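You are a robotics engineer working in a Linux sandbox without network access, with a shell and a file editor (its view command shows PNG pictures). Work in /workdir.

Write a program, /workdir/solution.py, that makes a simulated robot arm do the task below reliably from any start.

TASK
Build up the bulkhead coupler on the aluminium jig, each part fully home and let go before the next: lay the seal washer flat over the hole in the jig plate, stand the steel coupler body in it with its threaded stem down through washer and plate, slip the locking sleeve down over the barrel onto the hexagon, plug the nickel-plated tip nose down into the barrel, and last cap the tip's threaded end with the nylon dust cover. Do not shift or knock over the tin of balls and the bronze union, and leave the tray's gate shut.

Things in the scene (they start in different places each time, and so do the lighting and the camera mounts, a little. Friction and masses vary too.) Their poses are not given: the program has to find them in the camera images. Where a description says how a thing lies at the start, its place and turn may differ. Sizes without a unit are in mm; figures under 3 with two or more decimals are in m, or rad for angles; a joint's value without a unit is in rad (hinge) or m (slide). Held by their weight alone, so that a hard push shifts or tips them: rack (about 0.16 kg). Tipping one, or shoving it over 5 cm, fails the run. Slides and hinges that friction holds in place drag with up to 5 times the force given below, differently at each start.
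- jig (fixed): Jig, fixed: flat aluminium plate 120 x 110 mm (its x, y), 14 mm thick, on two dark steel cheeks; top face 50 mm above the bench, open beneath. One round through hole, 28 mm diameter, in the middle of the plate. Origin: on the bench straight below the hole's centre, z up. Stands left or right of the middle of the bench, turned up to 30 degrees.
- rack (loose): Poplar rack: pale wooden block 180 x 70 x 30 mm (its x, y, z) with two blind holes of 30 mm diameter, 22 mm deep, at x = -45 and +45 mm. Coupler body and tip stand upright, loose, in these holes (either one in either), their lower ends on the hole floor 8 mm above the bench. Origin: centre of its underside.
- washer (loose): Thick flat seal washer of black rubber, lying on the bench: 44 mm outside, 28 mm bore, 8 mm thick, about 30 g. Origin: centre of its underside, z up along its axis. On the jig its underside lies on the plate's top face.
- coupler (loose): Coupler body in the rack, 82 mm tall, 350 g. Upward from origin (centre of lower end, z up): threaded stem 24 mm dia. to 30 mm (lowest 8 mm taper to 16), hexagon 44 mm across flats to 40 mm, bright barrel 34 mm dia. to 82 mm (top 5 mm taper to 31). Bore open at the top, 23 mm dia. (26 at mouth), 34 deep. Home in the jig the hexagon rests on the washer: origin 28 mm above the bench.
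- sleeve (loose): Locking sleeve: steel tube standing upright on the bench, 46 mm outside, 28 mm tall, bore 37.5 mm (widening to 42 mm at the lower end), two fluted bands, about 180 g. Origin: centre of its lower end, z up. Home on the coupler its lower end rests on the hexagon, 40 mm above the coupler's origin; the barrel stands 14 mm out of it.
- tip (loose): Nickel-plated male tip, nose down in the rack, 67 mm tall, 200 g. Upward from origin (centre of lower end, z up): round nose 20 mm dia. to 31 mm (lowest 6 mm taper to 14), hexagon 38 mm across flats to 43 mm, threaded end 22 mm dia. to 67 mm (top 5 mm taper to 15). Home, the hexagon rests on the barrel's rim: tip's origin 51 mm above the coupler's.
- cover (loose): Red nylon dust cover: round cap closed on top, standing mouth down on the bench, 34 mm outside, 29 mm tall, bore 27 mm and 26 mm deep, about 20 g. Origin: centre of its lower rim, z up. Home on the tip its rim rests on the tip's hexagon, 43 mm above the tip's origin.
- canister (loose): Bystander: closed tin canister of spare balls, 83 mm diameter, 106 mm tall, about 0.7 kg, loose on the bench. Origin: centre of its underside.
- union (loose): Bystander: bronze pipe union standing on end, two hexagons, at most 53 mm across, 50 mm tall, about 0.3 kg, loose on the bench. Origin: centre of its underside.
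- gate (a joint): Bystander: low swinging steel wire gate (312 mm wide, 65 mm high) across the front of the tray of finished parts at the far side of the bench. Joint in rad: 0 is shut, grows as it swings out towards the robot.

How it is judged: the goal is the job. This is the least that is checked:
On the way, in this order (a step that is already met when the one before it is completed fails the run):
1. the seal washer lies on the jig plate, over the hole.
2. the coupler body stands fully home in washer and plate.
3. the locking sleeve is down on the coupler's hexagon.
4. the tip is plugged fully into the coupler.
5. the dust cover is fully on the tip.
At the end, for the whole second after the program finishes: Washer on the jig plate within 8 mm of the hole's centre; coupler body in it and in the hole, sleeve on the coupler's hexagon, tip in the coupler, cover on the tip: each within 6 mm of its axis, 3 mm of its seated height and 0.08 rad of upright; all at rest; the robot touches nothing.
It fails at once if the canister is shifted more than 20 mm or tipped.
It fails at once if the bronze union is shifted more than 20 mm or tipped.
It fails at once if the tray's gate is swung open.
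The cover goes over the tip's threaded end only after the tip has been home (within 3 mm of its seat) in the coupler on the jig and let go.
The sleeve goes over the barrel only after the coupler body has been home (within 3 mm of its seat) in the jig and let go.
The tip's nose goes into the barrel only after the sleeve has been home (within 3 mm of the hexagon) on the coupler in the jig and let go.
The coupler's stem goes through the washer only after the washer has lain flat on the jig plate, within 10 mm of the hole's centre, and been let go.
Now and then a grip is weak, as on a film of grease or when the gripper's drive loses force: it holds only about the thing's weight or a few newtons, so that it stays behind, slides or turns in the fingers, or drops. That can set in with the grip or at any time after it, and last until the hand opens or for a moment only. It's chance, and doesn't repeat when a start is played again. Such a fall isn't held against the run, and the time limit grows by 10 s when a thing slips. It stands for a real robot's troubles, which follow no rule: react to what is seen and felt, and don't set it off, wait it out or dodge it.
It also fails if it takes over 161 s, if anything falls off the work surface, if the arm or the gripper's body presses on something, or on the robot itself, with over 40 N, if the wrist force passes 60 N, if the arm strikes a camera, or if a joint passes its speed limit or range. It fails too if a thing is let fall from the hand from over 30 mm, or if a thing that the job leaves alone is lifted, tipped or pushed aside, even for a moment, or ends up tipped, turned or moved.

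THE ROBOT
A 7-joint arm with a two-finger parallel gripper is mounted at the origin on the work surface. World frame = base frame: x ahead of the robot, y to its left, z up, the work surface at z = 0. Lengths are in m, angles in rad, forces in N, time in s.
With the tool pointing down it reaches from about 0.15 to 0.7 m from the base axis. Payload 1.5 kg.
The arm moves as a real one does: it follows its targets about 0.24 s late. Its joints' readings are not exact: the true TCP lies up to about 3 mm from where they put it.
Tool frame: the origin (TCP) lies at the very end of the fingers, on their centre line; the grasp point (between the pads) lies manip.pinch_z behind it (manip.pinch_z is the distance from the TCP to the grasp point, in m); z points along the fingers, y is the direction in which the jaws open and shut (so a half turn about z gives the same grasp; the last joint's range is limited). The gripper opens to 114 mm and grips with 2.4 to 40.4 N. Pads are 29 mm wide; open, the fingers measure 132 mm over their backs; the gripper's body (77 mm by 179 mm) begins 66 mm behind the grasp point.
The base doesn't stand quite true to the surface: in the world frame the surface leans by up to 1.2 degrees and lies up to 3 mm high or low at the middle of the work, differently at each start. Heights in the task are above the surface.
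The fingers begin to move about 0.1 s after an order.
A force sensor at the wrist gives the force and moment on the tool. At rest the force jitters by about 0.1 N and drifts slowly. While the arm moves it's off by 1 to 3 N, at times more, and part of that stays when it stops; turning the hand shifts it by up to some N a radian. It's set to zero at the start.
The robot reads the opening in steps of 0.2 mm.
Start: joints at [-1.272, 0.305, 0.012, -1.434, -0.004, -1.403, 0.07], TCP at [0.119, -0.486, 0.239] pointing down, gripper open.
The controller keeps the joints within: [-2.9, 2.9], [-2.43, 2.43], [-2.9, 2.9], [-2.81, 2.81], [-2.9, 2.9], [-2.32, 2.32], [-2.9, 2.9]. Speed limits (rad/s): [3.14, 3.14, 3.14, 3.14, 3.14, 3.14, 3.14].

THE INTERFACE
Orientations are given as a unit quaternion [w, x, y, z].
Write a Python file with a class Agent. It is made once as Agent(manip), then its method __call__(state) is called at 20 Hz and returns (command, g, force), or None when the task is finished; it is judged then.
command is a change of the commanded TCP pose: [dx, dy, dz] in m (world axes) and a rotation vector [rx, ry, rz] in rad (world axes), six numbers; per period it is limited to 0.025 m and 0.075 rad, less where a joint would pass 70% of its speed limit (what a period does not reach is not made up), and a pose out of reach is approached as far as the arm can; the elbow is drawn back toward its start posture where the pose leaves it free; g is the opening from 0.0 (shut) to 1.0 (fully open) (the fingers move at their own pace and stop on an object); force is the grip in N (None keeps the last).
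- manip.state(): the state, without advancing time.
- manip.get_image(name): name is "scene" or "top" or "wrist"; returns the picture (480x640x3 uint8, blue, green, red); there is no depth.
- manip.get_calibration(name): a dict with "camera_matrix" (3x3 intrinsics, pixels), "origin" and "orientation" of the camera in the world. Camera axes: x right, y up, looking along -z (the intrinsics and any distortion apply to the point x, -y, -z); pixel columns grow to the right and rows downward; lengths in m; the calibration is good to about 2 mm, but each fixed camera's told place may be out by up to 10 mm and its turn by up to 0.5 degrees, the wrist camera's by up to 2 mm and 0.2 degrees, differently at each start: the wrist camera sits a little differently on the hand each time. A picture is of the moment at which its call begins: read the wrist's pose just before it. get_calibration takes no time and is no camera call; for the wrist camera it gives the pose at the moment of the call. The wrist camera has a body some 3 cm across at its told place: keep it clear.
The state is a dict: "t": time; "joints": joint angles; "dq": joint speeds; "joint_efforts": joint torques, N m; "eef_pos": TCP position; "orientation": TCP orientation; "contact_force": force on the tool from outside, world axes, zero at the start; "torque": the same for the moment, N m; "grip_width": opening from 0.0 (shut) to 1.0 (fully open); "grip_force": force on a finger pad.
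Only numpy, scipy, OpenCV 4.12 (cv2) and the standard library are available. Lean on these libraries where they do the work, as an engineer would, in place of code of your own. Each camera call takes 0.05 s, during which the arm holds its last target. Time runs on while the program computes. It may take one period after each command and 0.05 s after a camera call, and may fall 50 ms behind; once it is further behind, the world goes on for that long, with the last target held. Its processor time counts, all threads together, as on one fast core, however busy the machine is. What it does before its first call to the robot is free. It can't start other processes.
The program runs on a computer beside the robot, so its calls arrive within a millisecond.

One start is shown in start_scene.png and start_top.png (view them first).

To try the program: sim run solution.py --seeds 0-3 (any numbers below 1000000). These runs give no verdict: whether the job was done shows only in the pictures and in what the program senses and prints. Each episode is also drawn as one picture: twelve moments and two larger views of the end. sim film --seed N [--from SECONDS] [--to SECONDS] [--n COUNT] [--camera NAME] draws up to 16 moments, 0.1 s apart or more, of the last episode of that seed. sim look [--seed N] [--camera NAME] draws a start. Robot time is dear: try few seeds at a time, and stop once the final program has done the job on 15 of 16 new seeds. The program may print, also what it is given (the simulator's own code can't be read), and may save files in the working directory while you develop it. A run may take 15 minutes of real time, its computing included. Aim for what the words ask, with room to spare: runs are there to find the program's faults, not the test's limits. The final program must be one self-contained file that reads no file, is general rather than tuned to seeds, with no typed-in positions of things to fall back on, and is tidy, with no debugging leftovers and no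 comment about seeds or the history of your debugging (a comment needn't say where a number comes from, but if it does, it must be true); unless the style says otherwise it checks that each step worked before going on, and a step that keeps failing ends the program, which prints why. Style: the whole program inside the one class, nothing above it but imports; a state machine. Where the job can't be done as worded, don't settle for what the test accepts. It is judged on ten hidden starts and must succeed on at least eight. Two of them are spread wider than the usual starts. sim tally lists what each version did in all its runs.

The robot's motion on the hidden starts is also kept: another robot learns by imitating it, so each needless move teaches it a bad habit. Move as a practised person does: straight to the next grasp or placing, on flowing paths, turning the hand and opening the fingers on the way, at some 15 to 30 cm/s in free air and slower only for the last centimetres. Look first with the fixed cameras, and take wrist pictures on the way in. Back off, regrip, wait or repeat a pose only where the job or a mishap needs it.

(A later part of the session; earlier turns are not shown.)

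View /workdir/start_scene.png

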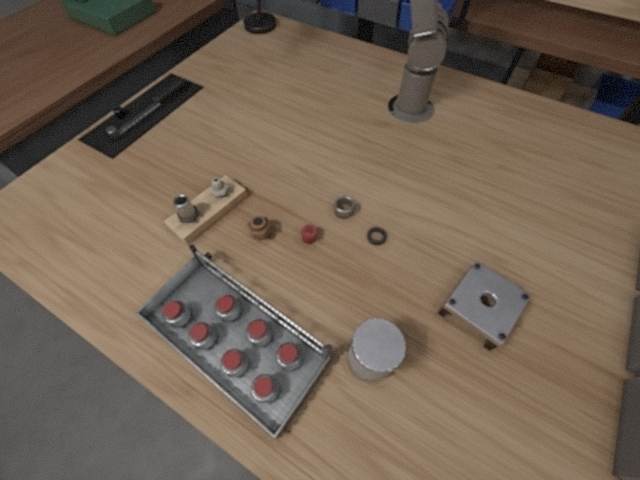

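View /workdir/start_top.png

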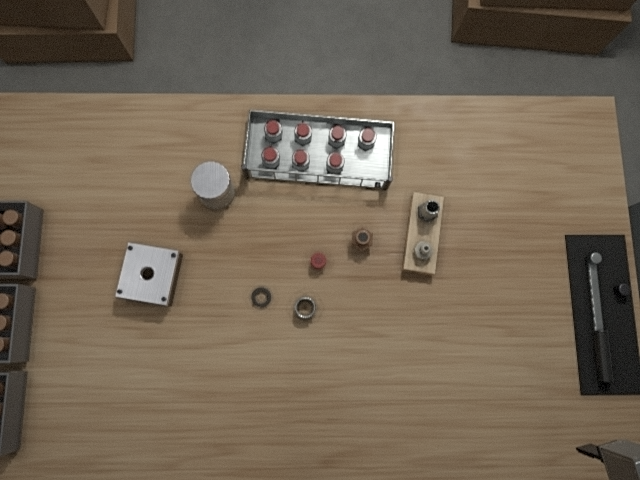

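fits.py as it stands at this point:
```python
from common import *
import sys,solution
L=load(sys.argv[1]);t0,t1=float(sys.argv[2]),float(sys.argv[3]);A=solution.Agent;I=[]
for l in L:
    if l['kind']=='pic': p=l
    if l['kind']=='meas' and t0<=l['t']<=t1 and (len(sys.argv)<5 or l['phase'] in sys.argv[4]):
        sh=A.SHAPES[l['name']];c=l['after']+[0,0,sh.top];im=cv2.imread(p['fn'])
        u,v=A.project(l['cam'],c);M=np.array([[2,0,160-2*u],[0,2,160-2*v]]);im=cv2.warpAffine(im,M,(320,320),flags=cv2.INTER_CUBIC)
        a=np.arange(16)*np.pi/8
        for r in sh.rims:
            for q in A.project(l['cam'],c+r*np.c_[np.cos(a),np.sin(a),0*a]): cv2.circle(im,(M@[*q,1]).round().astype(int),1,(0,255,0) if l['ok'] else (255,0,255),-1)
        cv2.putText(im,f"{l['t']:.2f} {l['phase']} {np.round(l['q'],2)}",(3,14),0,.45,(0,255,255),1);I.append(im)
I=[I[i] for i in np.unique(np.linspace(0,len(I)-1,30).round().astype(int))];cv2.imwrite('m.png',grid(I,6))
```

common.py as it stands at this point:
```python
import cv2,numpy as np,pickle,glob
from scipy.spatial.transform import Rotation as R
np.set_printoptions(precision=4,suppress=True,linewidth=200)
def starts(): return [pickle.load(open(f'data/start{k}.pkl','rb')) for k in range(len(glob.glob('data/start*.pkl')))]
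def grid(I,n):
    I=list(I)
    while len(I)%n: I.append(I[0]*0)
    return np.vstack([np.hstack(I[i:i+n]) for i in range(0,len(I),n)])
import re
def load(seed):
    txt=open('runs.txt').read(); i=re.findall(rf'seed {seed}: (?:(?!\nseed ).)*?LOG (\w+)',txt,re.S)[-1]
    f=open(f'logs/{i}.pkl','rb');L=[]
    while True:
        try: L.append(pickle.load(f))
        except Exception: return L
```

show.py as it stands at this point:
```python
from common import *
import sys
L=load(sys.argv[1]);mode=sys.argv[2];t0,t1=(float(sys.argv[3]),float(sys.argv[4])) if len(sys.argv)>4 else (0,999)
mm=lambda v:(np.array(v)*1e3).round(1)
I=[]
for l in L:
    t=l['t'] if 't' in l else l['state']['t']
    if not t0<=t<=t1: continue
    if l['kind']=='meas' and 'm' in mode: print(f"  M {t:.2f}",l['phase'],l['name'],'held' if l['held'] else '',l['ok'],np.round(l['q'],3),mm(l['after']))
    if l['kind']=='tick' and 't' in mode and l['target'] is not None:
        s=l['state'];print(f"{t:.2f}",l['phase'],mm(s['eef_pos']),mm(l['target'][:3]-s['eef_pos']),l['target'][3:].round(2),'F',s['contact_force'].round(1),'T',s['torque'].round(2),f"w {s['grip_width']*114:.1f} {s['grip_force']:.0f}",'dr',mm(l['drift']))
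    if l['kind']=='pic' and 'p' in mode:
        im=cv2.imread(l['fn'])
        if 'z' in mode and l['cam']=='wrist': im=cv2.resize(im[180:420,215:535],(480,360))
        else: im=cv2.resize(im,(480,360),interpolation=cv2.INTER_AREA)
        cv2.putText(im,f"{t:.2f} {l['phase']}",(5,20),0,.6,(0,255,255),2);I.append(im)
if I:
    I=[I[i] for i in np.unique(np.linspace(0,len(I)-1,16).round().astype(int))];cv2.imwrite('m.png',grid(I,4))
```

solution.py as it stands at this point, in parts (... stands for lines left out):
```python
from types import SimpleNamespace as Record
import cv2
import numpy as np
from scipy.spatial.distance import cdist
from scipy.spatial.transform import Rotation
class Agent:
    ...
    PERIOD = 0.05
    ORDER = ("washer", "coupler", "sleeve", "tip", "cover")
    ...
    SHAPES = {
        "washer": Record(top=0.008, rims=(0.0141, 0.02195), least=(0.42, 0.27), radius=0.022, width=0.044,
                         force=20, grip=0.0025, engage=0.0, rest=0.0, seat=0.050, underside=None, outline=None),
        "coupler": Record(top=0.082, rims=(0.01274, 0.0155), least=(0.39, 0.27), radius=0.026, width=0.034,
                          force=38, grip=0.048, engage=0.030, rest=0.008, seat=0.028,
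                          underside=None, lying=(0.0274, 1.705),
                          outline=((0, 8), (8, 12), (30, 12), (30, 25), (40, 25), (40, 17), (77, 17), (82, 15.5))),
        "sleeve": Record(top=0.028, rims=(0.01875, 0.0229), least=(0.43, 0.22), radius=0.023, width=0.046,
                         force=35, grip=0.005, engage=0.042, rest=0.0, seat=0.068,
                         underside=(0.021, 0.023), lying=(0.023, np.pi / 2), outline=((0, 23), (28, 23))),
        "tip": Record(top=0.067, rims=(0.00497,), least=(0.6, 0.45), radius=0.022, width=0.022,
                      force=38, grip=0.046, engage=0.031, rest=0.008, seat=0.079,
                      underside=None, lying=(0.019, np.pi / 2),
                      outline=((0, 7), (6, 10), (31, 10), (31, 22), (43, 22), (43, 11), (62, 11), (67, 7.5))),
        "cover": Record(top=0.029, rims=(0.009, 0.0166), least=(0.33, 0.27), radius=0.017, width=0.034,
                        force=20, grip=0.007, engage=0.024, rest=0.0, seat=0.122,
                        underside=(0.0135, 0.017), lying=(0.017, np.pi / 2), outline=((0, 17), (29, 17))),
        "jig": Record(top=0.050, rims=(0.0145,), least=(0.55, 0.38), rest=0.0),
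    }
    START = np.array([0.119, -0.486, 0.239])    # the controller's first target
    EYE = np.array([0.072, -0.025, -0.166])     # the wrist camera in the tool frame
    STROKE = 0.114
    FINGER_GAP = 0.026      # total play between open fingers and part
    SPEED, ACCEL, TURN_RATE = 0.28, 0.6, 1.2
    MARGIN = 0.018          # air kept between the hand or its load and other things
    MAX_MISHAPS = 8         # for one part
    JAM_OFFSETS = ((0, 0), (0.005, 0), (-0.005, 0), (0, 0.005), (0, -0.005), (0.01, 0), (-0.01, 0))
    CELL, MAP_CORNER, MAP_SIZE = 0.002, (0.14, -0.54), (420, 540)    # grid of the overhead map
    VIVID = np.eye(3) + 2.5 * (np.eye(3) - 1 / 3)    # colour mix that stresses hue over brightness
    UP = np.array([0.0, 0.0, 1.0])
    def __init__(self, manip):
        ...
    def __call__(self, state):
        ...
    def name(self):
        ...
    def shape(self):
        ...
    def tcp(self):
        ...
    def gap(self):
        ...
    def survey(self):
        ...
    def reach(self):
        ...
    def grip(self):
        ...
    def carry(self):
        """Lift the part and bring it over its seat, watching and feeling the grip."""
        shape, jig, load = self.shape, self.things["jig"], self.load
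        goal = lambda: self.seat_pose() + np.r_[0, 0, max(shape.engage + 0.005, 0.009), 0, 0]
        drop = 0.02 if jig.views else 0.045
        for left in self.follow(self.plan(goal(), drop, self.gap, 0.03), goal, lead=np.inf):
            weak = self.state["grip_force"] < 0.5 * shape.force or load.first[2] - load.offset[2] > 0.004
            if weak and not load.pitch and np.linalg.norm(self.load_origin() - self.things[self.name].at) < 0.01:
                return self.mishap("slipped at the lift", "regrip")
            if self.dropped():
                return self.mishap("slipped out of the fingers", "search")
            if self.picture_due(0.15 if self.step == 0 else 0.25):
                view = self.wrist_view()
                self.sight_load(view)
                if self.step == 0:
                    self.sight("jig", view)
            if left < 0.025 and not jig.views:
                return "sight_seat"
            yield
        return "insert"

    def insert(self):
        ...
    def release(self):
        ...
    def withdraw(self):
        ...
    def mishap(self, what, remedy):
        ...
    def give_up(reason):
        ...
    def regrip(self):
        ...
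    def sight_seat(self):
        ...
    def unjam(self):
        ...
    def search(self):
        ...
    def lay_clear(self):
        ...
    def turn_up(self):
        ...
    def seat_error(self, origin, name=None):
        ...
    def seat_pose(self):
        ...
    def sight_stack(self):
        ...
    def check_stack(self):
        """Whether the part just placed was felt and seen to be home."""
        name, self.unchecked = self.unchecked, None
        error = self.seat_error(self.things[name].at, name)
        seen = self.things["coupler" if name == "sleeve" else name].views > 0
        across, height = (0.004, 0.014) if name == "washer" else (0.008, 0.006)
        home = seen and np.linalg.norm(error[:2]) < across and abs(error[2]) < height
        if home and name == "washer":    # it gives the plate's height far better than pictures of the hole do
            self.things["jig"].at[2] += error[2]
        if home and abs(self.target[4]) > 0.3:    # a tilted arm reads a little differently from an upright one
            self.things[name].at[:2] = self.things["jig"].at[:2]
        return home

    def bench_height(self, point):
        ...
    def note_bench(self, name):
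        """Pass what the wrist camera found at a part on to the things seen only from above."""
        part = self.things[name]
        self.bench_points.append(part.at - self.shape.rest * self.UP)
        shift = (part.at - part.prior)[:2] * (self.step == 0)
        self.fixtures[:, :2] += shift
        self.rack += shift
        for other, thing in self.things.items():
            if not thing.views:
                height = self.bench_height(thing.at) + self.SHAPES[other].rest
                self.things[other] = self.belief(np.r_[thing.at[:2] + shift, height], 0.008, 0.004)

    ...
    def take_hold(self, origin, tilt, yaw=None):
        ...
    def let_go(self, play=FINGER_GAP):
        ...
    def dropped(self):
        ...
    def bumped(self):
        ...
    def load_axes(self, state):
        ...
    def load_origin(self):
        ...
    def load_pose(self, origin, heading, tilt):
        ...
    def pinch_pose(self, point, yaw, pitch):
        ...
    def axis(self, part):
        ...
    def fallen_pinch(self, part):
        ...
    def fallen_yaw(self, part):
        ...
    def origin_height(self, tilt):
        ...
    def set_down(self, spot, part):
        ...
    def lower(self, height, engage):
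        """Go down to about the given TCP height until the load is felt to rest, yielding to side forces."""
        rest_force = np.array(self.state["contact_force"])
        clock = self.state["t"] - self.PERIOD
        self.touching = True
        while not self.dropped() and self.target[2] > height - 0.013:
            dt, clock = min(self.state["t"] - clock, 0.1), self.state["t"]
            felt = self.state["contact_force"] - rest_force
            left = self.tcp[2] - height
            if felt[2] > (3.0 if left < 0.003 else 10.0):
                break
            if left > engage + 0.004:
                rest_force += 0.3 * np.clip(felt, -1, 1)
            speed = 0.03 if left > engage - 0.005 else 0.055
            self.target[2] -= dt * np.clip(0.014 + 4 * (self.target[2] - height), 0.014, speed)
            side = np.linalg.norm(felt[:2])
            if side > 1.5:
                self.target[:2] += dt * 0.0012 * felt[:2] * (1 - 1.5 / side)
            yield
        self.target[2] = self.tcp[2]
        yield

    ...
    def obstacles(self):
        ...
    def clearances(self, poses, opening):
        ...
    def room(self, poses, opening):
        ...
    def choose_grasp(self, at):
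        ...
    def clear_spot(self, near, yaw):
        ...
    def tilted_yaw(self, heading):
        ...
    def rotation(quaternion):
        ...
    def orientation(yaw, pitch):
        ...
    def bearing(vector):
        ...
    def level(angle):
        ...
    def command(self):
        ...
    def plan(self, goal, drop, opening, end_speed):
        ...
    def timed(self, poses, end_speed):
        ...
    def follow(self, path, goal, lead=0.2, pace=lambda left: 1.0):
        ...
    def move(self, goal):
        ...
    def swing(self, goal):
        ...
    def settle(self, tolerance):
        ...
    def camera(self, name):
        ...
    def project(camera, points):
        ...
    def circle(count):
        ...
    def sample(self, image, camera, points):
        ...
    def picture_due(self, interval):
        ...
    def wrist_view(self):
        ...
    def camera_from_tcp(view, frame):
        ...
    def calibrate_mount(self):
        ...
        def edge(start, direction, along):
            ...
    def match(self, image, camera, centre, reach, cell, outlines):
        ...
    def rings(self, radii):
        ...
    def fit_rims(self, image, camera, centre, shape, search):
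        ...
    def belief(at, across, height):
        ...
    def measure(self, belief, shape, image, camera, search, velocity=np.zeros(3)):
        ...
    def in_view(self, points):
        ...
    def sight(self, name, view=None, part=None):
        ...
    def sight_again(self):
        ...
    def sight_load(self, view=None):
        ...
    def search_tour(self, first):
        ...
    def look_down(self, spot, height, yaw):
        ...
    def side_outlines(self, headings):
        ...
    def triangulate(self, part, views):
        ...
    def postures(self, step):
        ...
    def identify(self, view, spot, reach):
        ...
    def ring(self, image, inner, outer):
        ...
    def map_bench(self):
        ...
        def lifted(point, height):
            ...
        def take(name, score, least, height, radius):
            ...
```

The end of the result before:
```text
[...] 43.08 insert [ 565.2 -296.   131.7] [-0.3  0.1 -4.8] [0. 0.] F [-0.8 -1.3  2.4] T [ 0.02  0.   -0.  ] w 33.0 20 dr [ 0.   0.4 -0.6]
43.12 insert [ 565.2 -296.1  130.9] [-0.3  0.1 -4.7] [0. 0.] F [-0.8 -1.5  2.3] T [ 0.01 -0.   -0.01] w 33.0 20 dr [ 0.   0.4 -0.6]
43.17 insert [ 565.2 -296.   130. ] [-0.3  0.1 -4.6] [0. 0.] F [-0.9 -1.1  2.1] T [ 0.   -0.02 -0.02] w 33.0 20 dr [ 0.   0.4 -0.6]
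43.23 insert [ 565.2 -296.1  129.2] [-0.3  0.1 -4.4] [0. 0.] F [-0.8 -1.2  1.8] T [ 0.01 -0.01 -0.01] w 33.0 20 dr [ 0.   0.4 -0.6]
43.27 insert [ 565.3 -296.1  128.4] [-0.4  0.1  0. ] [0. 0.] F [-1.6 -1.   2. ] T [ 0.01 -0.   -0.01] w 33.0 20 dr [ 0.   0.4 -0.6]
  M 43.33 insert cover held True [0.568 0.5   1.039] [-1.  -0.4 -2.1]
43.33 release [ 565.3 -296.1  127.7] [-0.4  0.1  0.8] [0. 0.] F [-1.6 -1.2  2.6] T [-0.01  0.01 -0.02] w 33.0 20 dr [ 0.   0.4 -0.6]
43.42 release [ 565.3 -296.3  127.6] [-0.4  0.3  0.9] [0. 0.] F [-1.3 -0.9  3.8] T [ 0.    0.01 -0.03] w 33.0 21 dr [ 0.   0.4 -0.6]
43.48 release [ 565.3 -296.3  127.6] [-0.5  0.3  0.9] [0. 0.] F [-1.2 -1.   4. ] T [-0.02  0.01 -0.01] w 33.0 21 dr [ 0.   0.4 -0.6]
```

```bash
cd /workdir && python3 fits.py 19 39.5 41.5 >/dev/null; cat > t5.py <<'E'
from common import *
import sys
for seed in map(int,sys.argv[1:]):
    L=load(seed); T=[l for l in L if l['kind']=='tick'][-1]['things']
    print(seed,T['jig'].round(3),*[f"{n}{((T[n]-T['jig']-[0,0,h])*1e3).round(1)}" for n,h in (('washer',.05),('coupler',.028),('sleeve',.068),('tip',.079),('cover',.122))])
E
python3 t5.py 1 8 9 15 17 18 19 20 10 11 12 13 16
```

View /workdir/m.png

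View /workdir/pics/film_61_19.png

```text
1 [ 0.563 -0.294  0.003] washer[ 1.3 -0.4 -0.2] coupler[ 2.4 -1.   0.5] sleeve[  1.3  -0.5 -68.7] tip[ 3.2 -1.  -1.1] cover[ 4.  -0.9 -1.2]
8 [0.442 0.192 0.002] washer[0.5 0.  0.1] coupler[1.  0.1 0.2] sleeve[  1.4   0.1 -68.8] tip[1.9 0.  0. ] cover[ 2.5 -0.1  0. ]
9 [ 0.571 -0.33   0.005] washer[ 1.3 -0.3 -0.1] coupler[ 0.7 -0.1  0. ] sleeve[  1.2  -0.4 -68.6] tip[ 1.2 -0.4 -0.7] cover[ 1.3 -0.2 -0.8]
15 [0.631 0.252 0.005] washer[ 0.8 -0.1 -1.2] coupler[ 0.4 -0.7  0.3] sleeve[  0.6  -0.8 -69.4] tip[ 0.4 -1.  -1.5] cover[ 0.3 -0.9 -1.7]
17 [0.514 0.292 0.008] washer[ 0.3  0.2 -0.9] coupler[ 0.2 -0.5  0.3] sleeve[  0.7  -0.5 -68.7] tip[ 0.8 -0.7  0.3] cover[ 0.8 -0.6 -0.5]
18 [ 0.455 -0.165  0.001] washer[ 0.9 -0.  -0.1] coupler[ 0.2 -0.3  0.4] sleeve[  0.3  -0.4 -68.2] tip[ 0.5 -0.2  0.5] cover[ 0.6 -0.2 -1.9]
19 [ 0.374 -0.194 -0.003] washer[ 0.2 -0.3  0.6] coupler[ 0.6  0.  -0.1] sleeve[  0.9  -0.  -67. ] tip[ 1.3  0.3 -0.3] cover[-1.6 -1.3  2. ]
20 [ 0.564 -0.297  0.007] washer[ 0.8  0.1 -0.4] coupler[0.4 0.3 0.5] sleeve[  0.8   0.2 -68.6] tip[ 0.6  0.6 -0.7] cover[-1.5 -0.9 -2.5]
10 [0.607 0.215 0.002] washer[ 1.1 -2.5 -0.7] coupler[2.8 0.4 0.1] sleeve[  0.6   0.2 -68.6] tip[0. 0. 2.] cover[ 0.8 -0.3 -0.7]
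11 [ 0.544  0.265 -0.003] washer[-0.2  1.4 -0.1] coupler[0.3 2.  0.1] sleeve[  0.6   0.1 -67.2] tip[ 0.   0.  -2.5] cover[ 0.4 -0.4 -1.4]
12 [ 0.46  -0.191  0.004] washer[ 0.3 -0.  -0.5] coupler[ 0.9 -2.1  0.6] sleeve[  1.   -0.4 -68.1] tip[0.  0.  1.1] cover[ 0.8  0.4 -0.9]
13 [ 0.425 -0.237  0.003] washer[ 1.6 -0.6  0.4] coupler[ 1.4 -0.1  0.3] sleeve[  1.6  -0.5 -68.5] tip[ 2.  -0.1 -0.4] cover[ 3.2 -1.2 -0.1]
16 [ 0.41  -0.349  0.008] washer[ 0.5 -0.1  0.7] coupler[ 0.1 -0.7  0.7] sleeve[  0.7  -0.4 -68.7] tip[0.  0.  1.8] cover[0.9 0.2 0.9]
```

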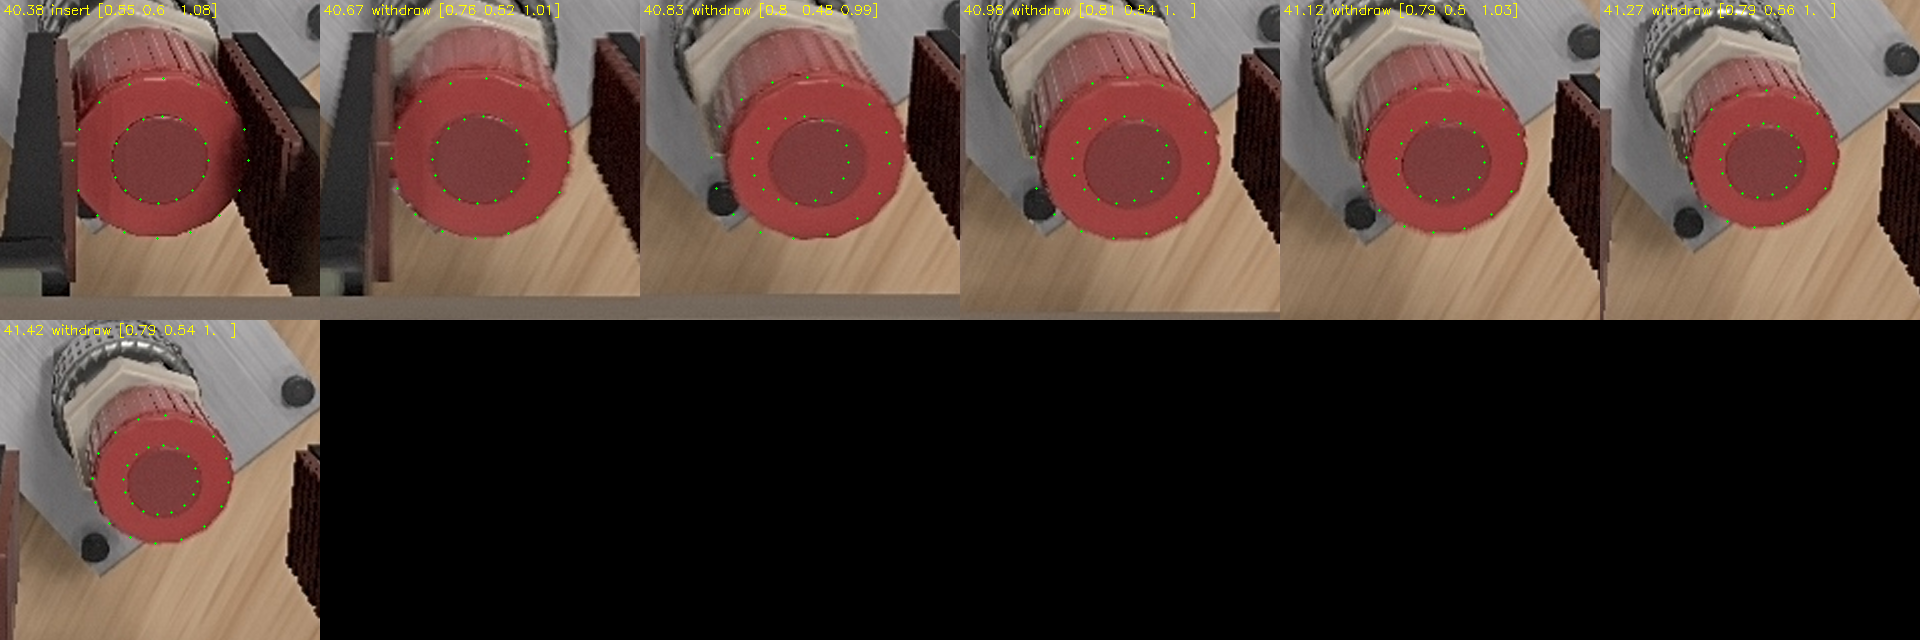

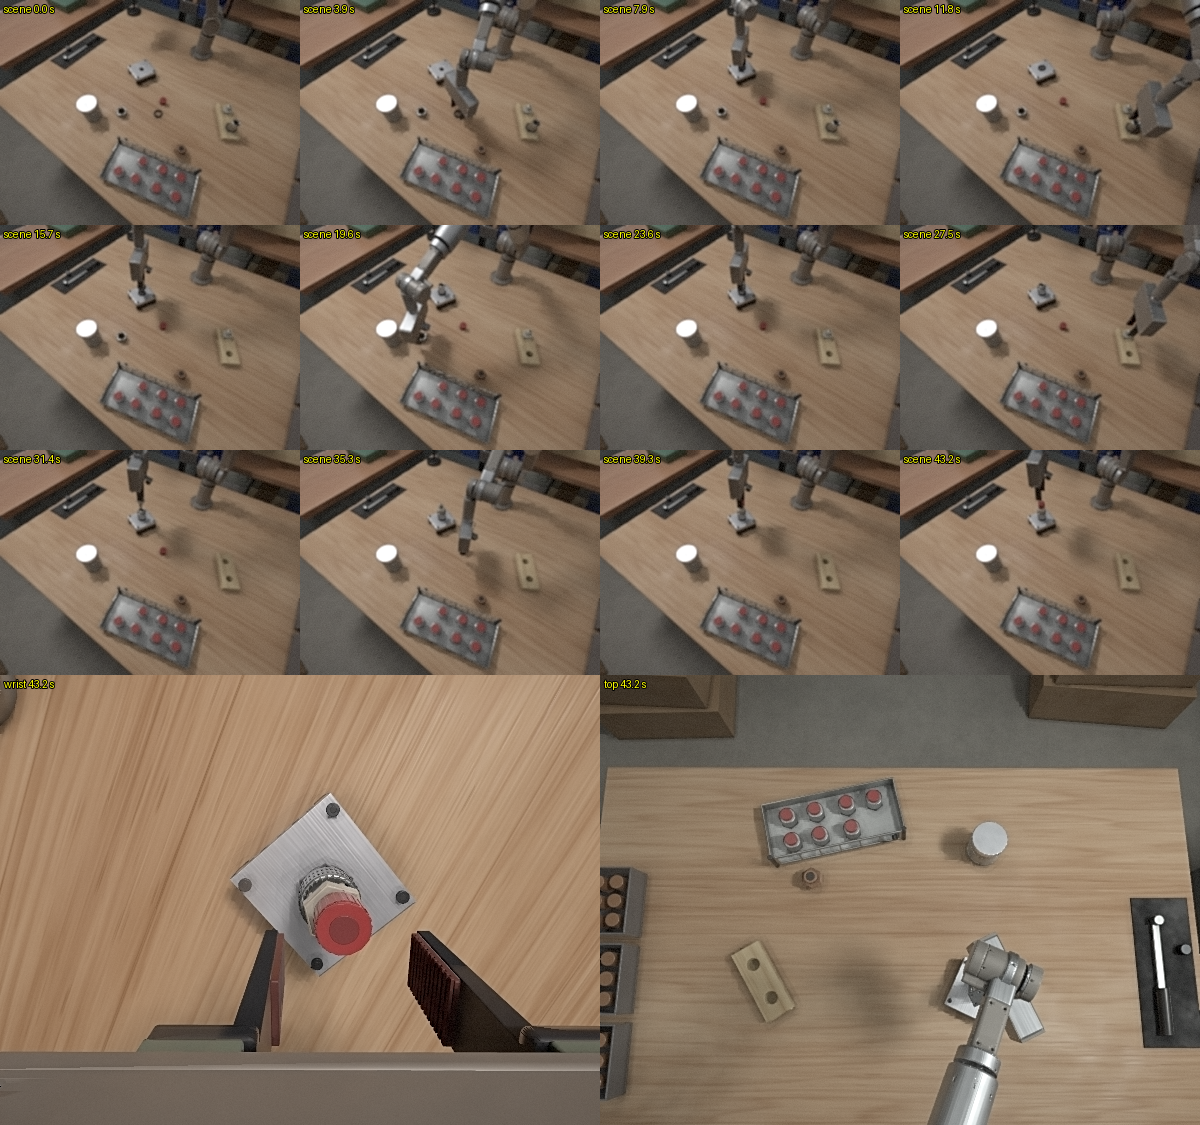

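```bash
cd /workdir && python3 show.py 19 t 39.3 41.2 | cut -c1-150; python3 show.py 17 t 17.2 18.2 | cut -c1-150
```

```text
39.33 insert [ 374.7 -195.   137.5] [-0.1 -0.  -9. ] [-1.13  0.  ] F [-0.8 -0.5 -0.5] T [ 0.    0.01 -0.01] w 33.5 2 dr [ 0.1  0.3 -0.5]
39.38 insert [ 374.6 -195.   135.6] [-0.1 -0.  -7.9] [-1.13  0.  ] F [-1.2 -0.6 -0.1] T [-0.01  0.    0.  ] w 33.5 2 dr [ 0.1  0.3 -0.5]
39.42 insert [ 374.6 -195.   133.9] [-0.1 -0.1 -6.9] [-1.13  0.  ] F [-0.2 -0.  -0.3] T [-0.   -0.01  0.  ] w 33.5 2 dr [ 0.1  0.3 -0.5]
39.48 insert [ 374.6 -194.9  132.3] [-0.1 -0.1 -6. ] [-1.13  0.  ] F [-0.  -0.2 -0. ] T [-0.01  0.01 -0.01] w 33.5 2 dr [ 0.1  0.3 -0.5]
39.52 insert [ 374.6 -195.   131. ] [-0.1 -0.1 -5.4] [-1.13  0.  ] F [-0.2 -0.3 -0.4] T [-0.  0. -0.] w 33.5 2 dr [ 0.1  0.3 -0.5]
39.58 insert [ 374.7 -194.9  129.8] [-0.1 -0.1 -5. ] [-1.13  0.  ] F [-0.2  0.2 -0.4] T [ 0.01  0.   -0.01] w 33.5 2 dr [ 0.1  0.3 -0.5]
39.62 insert [ 374.7 -195.   128.9] [-0.1 -0.  -4.7] [-1.13  0.  ] F [-0.6  0.  -0.1] T [-0.01  0.02  0.01] w 33.5 3 dr [ 0.1  0.3 -0.5]
39.67 insert [ 374.7 -195.1  128. ] [-0.1  0.  -4.5] [-1.13  0.  ] F [-0.3  0.1 -0. ] T [-0.01  0.01 -0.  ] w 33.7 2 dr [ 0.1  0.3 -0.5]
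39.73 insert [ 374.7 -195.1  127.2] [-0.2  0.  -4.4] [-1.13  0.  ] F [-0.5  0.2  0.1] T [-0.    0.01 -0.01] w 33.7 2 dr [ 0.1  0.3 -0.5]
39.77 insert [ 374.7 -195.1  126.4] [-0.2  0.  -4.3] [-1.13  0.  ] F [-0.4  0.5  0. ] T [-0.01  0.02 -0.  ] w 33.7 2 dr [ 0.1  0.3 -0.5]
39.83 insert [ 374.8 -195.   125.6] [-0.2 -0.  -4.2] [-1.13  0.  ] F [-0.1  0.2  0.3] T [ 0.01 -0.01 -0.  ] w 33.5 2 dr [ 0.1  0.3 -0.5]
39.88 insert [ 374.8 -195.   124.9] [-0.2 -0.1 -4.2] [-1.13  0.  ] F [0.2 0.1 0.5] T [ 0.01 -0.01 -0.01] w 33.3 2 dr [ 0.1  0.3 -0.5]
39.92 insert [ 374.8 -195.   124.1] [-0.2 -0.1 -4.2] [-1.13  0.  ] F [0.1 0.1 0.1] T [ 0.   -0.   -0.01] w 33.2 3 dr [ 0.1  0.3 -0.5]
39.98 insert [ 374.7 -195.   123.4] [-0.2 -0.1 -4.1] [-1.13  0.  ] F [-0.1  0.1  0.2] T [-0.01 -0.01  0.01] w 33.2 2 dr [ 0.1  0.3 -0.5]
40.02 insert [ 374.7 -195.   122.7] [-0.2 -0.1 -4.1] [-1.13  0.  ] F [-0.2  0.2 -0.2] T [ 0.    0.   -0.01] w 33.2 2 dr [ 0.1  0.3 -0.5]
40.08 insert [ 374.7 -195.   122. ] [-0.2 -0.1 -4.1] [-1.13  0.  ] F [-0.4  0.1  0.1] T [ 0.02 -0.02  0.01] w 33.2 2 dr [ 0.1  0.3 -0.5]
40.12 insert [ 374.7 -195.   121.2] [-0.2 -0.1 -4. ] [-1.13  0.  ] F [0.  0.1 0. ] T [-0. -0.  0.] w 33.2 2 dr [ 0.1  0.3 -0.5]
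40.17 insert [ 374.7 -195.   120.5] [-0.2 -0.1 -4. ] [-1.13  0.  ] F [-0.3 -0.3  0.1] T [ 0.01 -0.02  0.01] w 33.2 2 dr [ 0.1  0.3 -0.5]
40.23 insert [ 374.7 -195.   119.8] [-0.1 -0.  -4. ] [-1.13  0.  ] F [-0.4 -0.1  0.1] T [ 0.   -0.02 -0.01] w 33.2 2 dr [ 0.1  0.3 -0.5]
40.27 insert [ 374.7 -195.   119.2] [-0.2 -0.1 -4.1] [-1.13  0.  ] F [-0.1  0.4  2.2] T [ 0.03 -0.03  0.01] w 33.2 3 dr [ 0.1  0.3 -0.5]
40.33 insert [ 375.1 -195.3  119. ] [-0.6  0.3  0. ] [-1.13  0.  ] F [-0.3  0.   3.9] T [ 0.05 -0.04 -0.01] w 33.2 3 dr [ 0.1  0.3 -0.5]
40.38 release [ 375.5 -195.7  118.9] [-1.   0.6  0.1] [-1.13  0.  ] F [-0.8  0.1  6.3] T [ 0.05 -0.02  0.  ] w 33.2 4 dr [ 0.1  0.3 -0.5]
40.48 release [ 375.8 -195.9  118.8] [-1.3  0.9  0.2] [-1.13  0.  ] F [-0.2  0.4  6.8] T [ 0.05 -0.01 -0.01] w 33.2 4 dr [ 0.1  0.3 -0.5]
40.52 release [ 375.8 -195.9  118.8] [-1.3  0.9  0.2] [-1.13  0.  ] F [-0.3  0.4  7. ] T [ 0.06 -0.03 -0.01] w 33.2 4 dr [ 0.1  0.3 -0.5]
40.58 release [ 375.2 -196.2  118.6] [-0.6  1.1  0.4] [-1.13  0.  ] F [-1.3 -0.5  4.1] T [-0.13  0.05  0.  ] w 35.5 2 dr [ 0.1  0.3 -0.5]
40.62 release [ 374.  -196.3  118.5] [0.6 1.3 0.5] [-1.13  0.  ] F [-1.  -0.3  1.6] T [-0.08  0.05 -0.02] w 40.0 1 dr [ 0.1  0.3 -0.5]
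40.67 withdraw [ 372.3 -196.6  118.3] [2.2 1.6 2.7] [-1.13  0.  ] F [-0.7 -0.7  1.1] T [-0.11  0.09 -0.02] w 45.3 1 dr [ 0.1  0.3 -0.5]
40.77 withdraw [ 373.2 -195.7  117.9] [ 1.3  0.7 10.9] [-1.13  0.  ] F [ 0.5  1.5 -0.6] T [ 0.02 -0.    0.02] w 56.2 0 dr [ 0.   0.3 -0.5]
40.83 withdraw [ 375.2 -194.9  117.9] [-0.7 -0.1 17.1] [-1.13  0.  ] F [ 0.8  0.5 -1.1] T [-0.04 -0.07 -0.  ] w 58.7 0 dr [ 0.   0.3 -0.6]
40.92 withdraw [ 373.  -193.5  118.1] [ 1.5 -1.5 30.1] [-1.13  0.  ] F [ 0.4  0.8 -0.7] T [-0.01  0.03 -0.  ] w 59.8 0 dr [-0.   0.3 -0.6]
40.98 withdraw [ 371.9 -193.4  119.8] [ 2.7 -1.7 34. ] [-1.13  0.  ] F [-0.   0.3 -1. ] T [-0.02  0.04  0.01] w 60.0 0 dr [-0.   0.3 -0.7]
41.08 withdraw [ 373.1 -193.5  128.3] [ 1.5 -1.5 35. ] [-1.13  0.  ] F [-1.   0.8 -0.1] T [-0.02  0.03 -0.01] w 60.0 0 dr [-0.1  0.4 -0.7]
41.12 withdraw [ 374.5 -193.7  134. ] [ 0.  -1.4 33.3] [-1.13  0.  ] F [-0.9  1.   0. ] T [ 0.02 -0.04  0.  ] w 60.0 0 dr [-0.1  0.4 -0.7]
17.24 insert [515.1 291.2  86.1] [-0.2  0.1 -5.2] [0.82 0.  ] F [-0.2 -0.7 -4.4] T [ 0.08 -0.04 -0.02] w 33.0 38 dr [-0.   0.6 -0.6]
17.29 insert [515.1 291.1  85.4] [-0.2  0.1 -5.3] [0.82 0.  ] F [-0.3 -0.6 -1.7] T [ 0.1   0.07 -0.04] w 33.0 38 dr [-0.   0.6 -0.6]
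17.34 insert [515.1 291.1  85.3] [-0.3  0.2  0. ] [0.82 0.  ] F [-0.5 -0.7  0.9] T [ 0.17  0.1  -0.03] w 33.0 38 dr [-0.   0.6 -0.6]
17.39 release [515.2 291.1  85.3] [-0.3  0.2  0. ] [0.82 0.  ] F [-0.5 -0.6  2.7] T [ 0.19  0.11 -0.03] w 33.0 38 dr [-0.   0.6 -0.6]
17.49 release [515.2 291.1  85.3] [-0.4  0.2  0. ] [0.82 0.  ] F [-1.  -0.6  3.7] T [ 0.16  0.23 -0.02] w 33.0 38 dr [-0.   0.6 -0.6]
17.54 release [515.3 291.1  85.3] [-0.4  0.1  0. ] [0.82 0.  ] F [-0.8 -0.6  3.5] T [ 0.18  0.17 -0.02] w 33.0 38 dr [-0.   0.6 -0.6]
17.59 release [515.5 290.9  85. ] [-0.6  0.4  0.4] [0.82 0.  ] F [-0.4 -0.9 -0.1] T [ 0.03 -0.05 -0.02] w 35.3 0 dr [-0.   0.6 -0.6]
17.64 release [515.8 290.9  84.7] [-0.9  0.3  0.6] [0.82 0.  ] F [-0.5 -0.8  0. ] T [ 0.03 -0.03 -0.03] w 40.0 0 dr [-0.   0.6 -0.6]
17.69 reach [516.2 291.4  84.7] [-1.3 -0.1  2.8] [0.82 0.  ] F [-0.6 -0.6  0.3] T [ 0.04 -0.04 -0.01] w 45.2 0 dr [ 0.   0.6 -0.6]
17.79 reach [515.1 290.9  84.5] [-0.2  0.3 10.6] [0.82 0.  ] F [ 0.1 -0.4  0.3] T [ 0.06 -0.01 -0.04] w 56.0 0 dr [ 0.   0.6 -0.7]
17.84 reach [514.8 290.7  84.5] [ 0.1  0.6 16.9] [0.82 0.  ] F [-0.2 -0.7 -0.1] T [ 0.06 -0.03 -0.02] w 58.7 0 dr [ 0.   0.5 -0.7]
17.94 reach [513.6 290.1  85. ] [ 1.3  1.1 33.3] [0.82 0.  ] F [-0.6 -0.4 -0.3] T [ 0.06  0.   -0.03] w 59.8 0 dr [-0.   0.5 -0.7]
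17.99 reach [513.1 289.8  86. ] [ 1.8  1.5 41.4] [0.82 0.  ] F [-0.2 -0.6 -0.3] T [ 0.04 -0.02 -0.03] w 60.0 0 dr [-0.   0.5 -0.8]
18.09 reach [513.4 290.2  93.4] [ 1.5  1.  47.8] [0.82 0.  ] F [ 0.1 -0.8 -0.1] T [ 0.06  0.   -0.02] w 60.0 0 dr [-0.   0.5 -0.8]
18.14 reach [514.3 290.5 100. ] [ 0.7 -0.9 45.4] [0.82 0.  ] F [ 1.7 -1.9  0.1] T [ 0.07 -0.05 -0.03] w 60.0 0 dr [-0.   0.5 -0.8]
```

```bash
cd /workdir && python3 - <<'E'
s=open('solution.py').read()
def rep(a,b):
    global s
    assert s.count(a)==1,(s.count(a),a)
    s=s.replace(a,b)
rep("force=35, grip=0.005,","force=35, grip=0.007,")
rep('< 0.5 * shape.force','< 0.7 * shape.force')
rep('''        while not self.dropped() and self.target[2] > height - 0.013:''','''        lowest = height - (0.005 if engage else 0.010)    # a slippery load slides up unfelt
        while not self.dropped() and self.tcp[2] > lowest and self.target[2] > lowest - 0.006:''')
rep('''(0.004, 0.014) if name == "washer" else (0.008, 0.006)''','''(0.004, 0.014) if name == "washer" else (0.008, 0.008)''')
rep('''        for other, thing in self.things.items():
            if not thing.views:
''','''        for other in ("jig", *self.ORDER[self.step:]):
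            thing = self.things[other]
            if not thing.views:
''')
open('solution.py','w').write(s)
E
cat ttop.py; time sim look --seed 200 --camera top; python3 -c "
import cv2,glob,os
f=max(glob.glob('pics/*'),key=os.path.getmtime);print(f,cv2.imread(f).shape)
from common import *
S=starts();print(S[0].keys())"
```

```text
from common import *
import time,solution,sys
class M:
    def __init__(s,d): s.d=d
    def get_image(s,n): return s.d[n][0]
    def get_calibration(s,n): return s.d[n][1]
    def state(s): return s.d['state']
out=[]
for k,d in enumerate(starts()):
    a=solution.Agent(M(d));t=time.process_time();a.map_bench();t=time.process_time()-t;a.calibrate_mount()
    print(k,' '.join(f"{n[:3]} {v[0]:.2f}/{v[1]:.2f}" for n,v in a.scores.items()),a.missing,round(t,2),(a.mount_error*1e3).round(1))
    im=d['top'][0].copy();cam=a.camera('top')
    for f in a.obstacles(None): cv2.circle(im,a.project(cam,np.r_[f[:2],f[3]*.6]).astype(int),int(f[2]*480),(0,255,255),1)
    for n,v in a.things.items(): cv2.putText(im,n[:3],a.project(cam,v.at).astype(int)+[8,0],0,.45,(255,0,0),1)
    out.append(im[70:400,80:560])
for j in range(0,len(out),24): cv2.imwrite(f'm{j//24}.png',grid(out[j:j+24],4))
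picture: /workdir/pics/look_6.png
pics/look_6.png (480, 640, 3)
dict_keys(['state', 'top', 'scene', 'wrist'])

real	0m2.780s
user	0m0.045s
sys	0m0.004s
```

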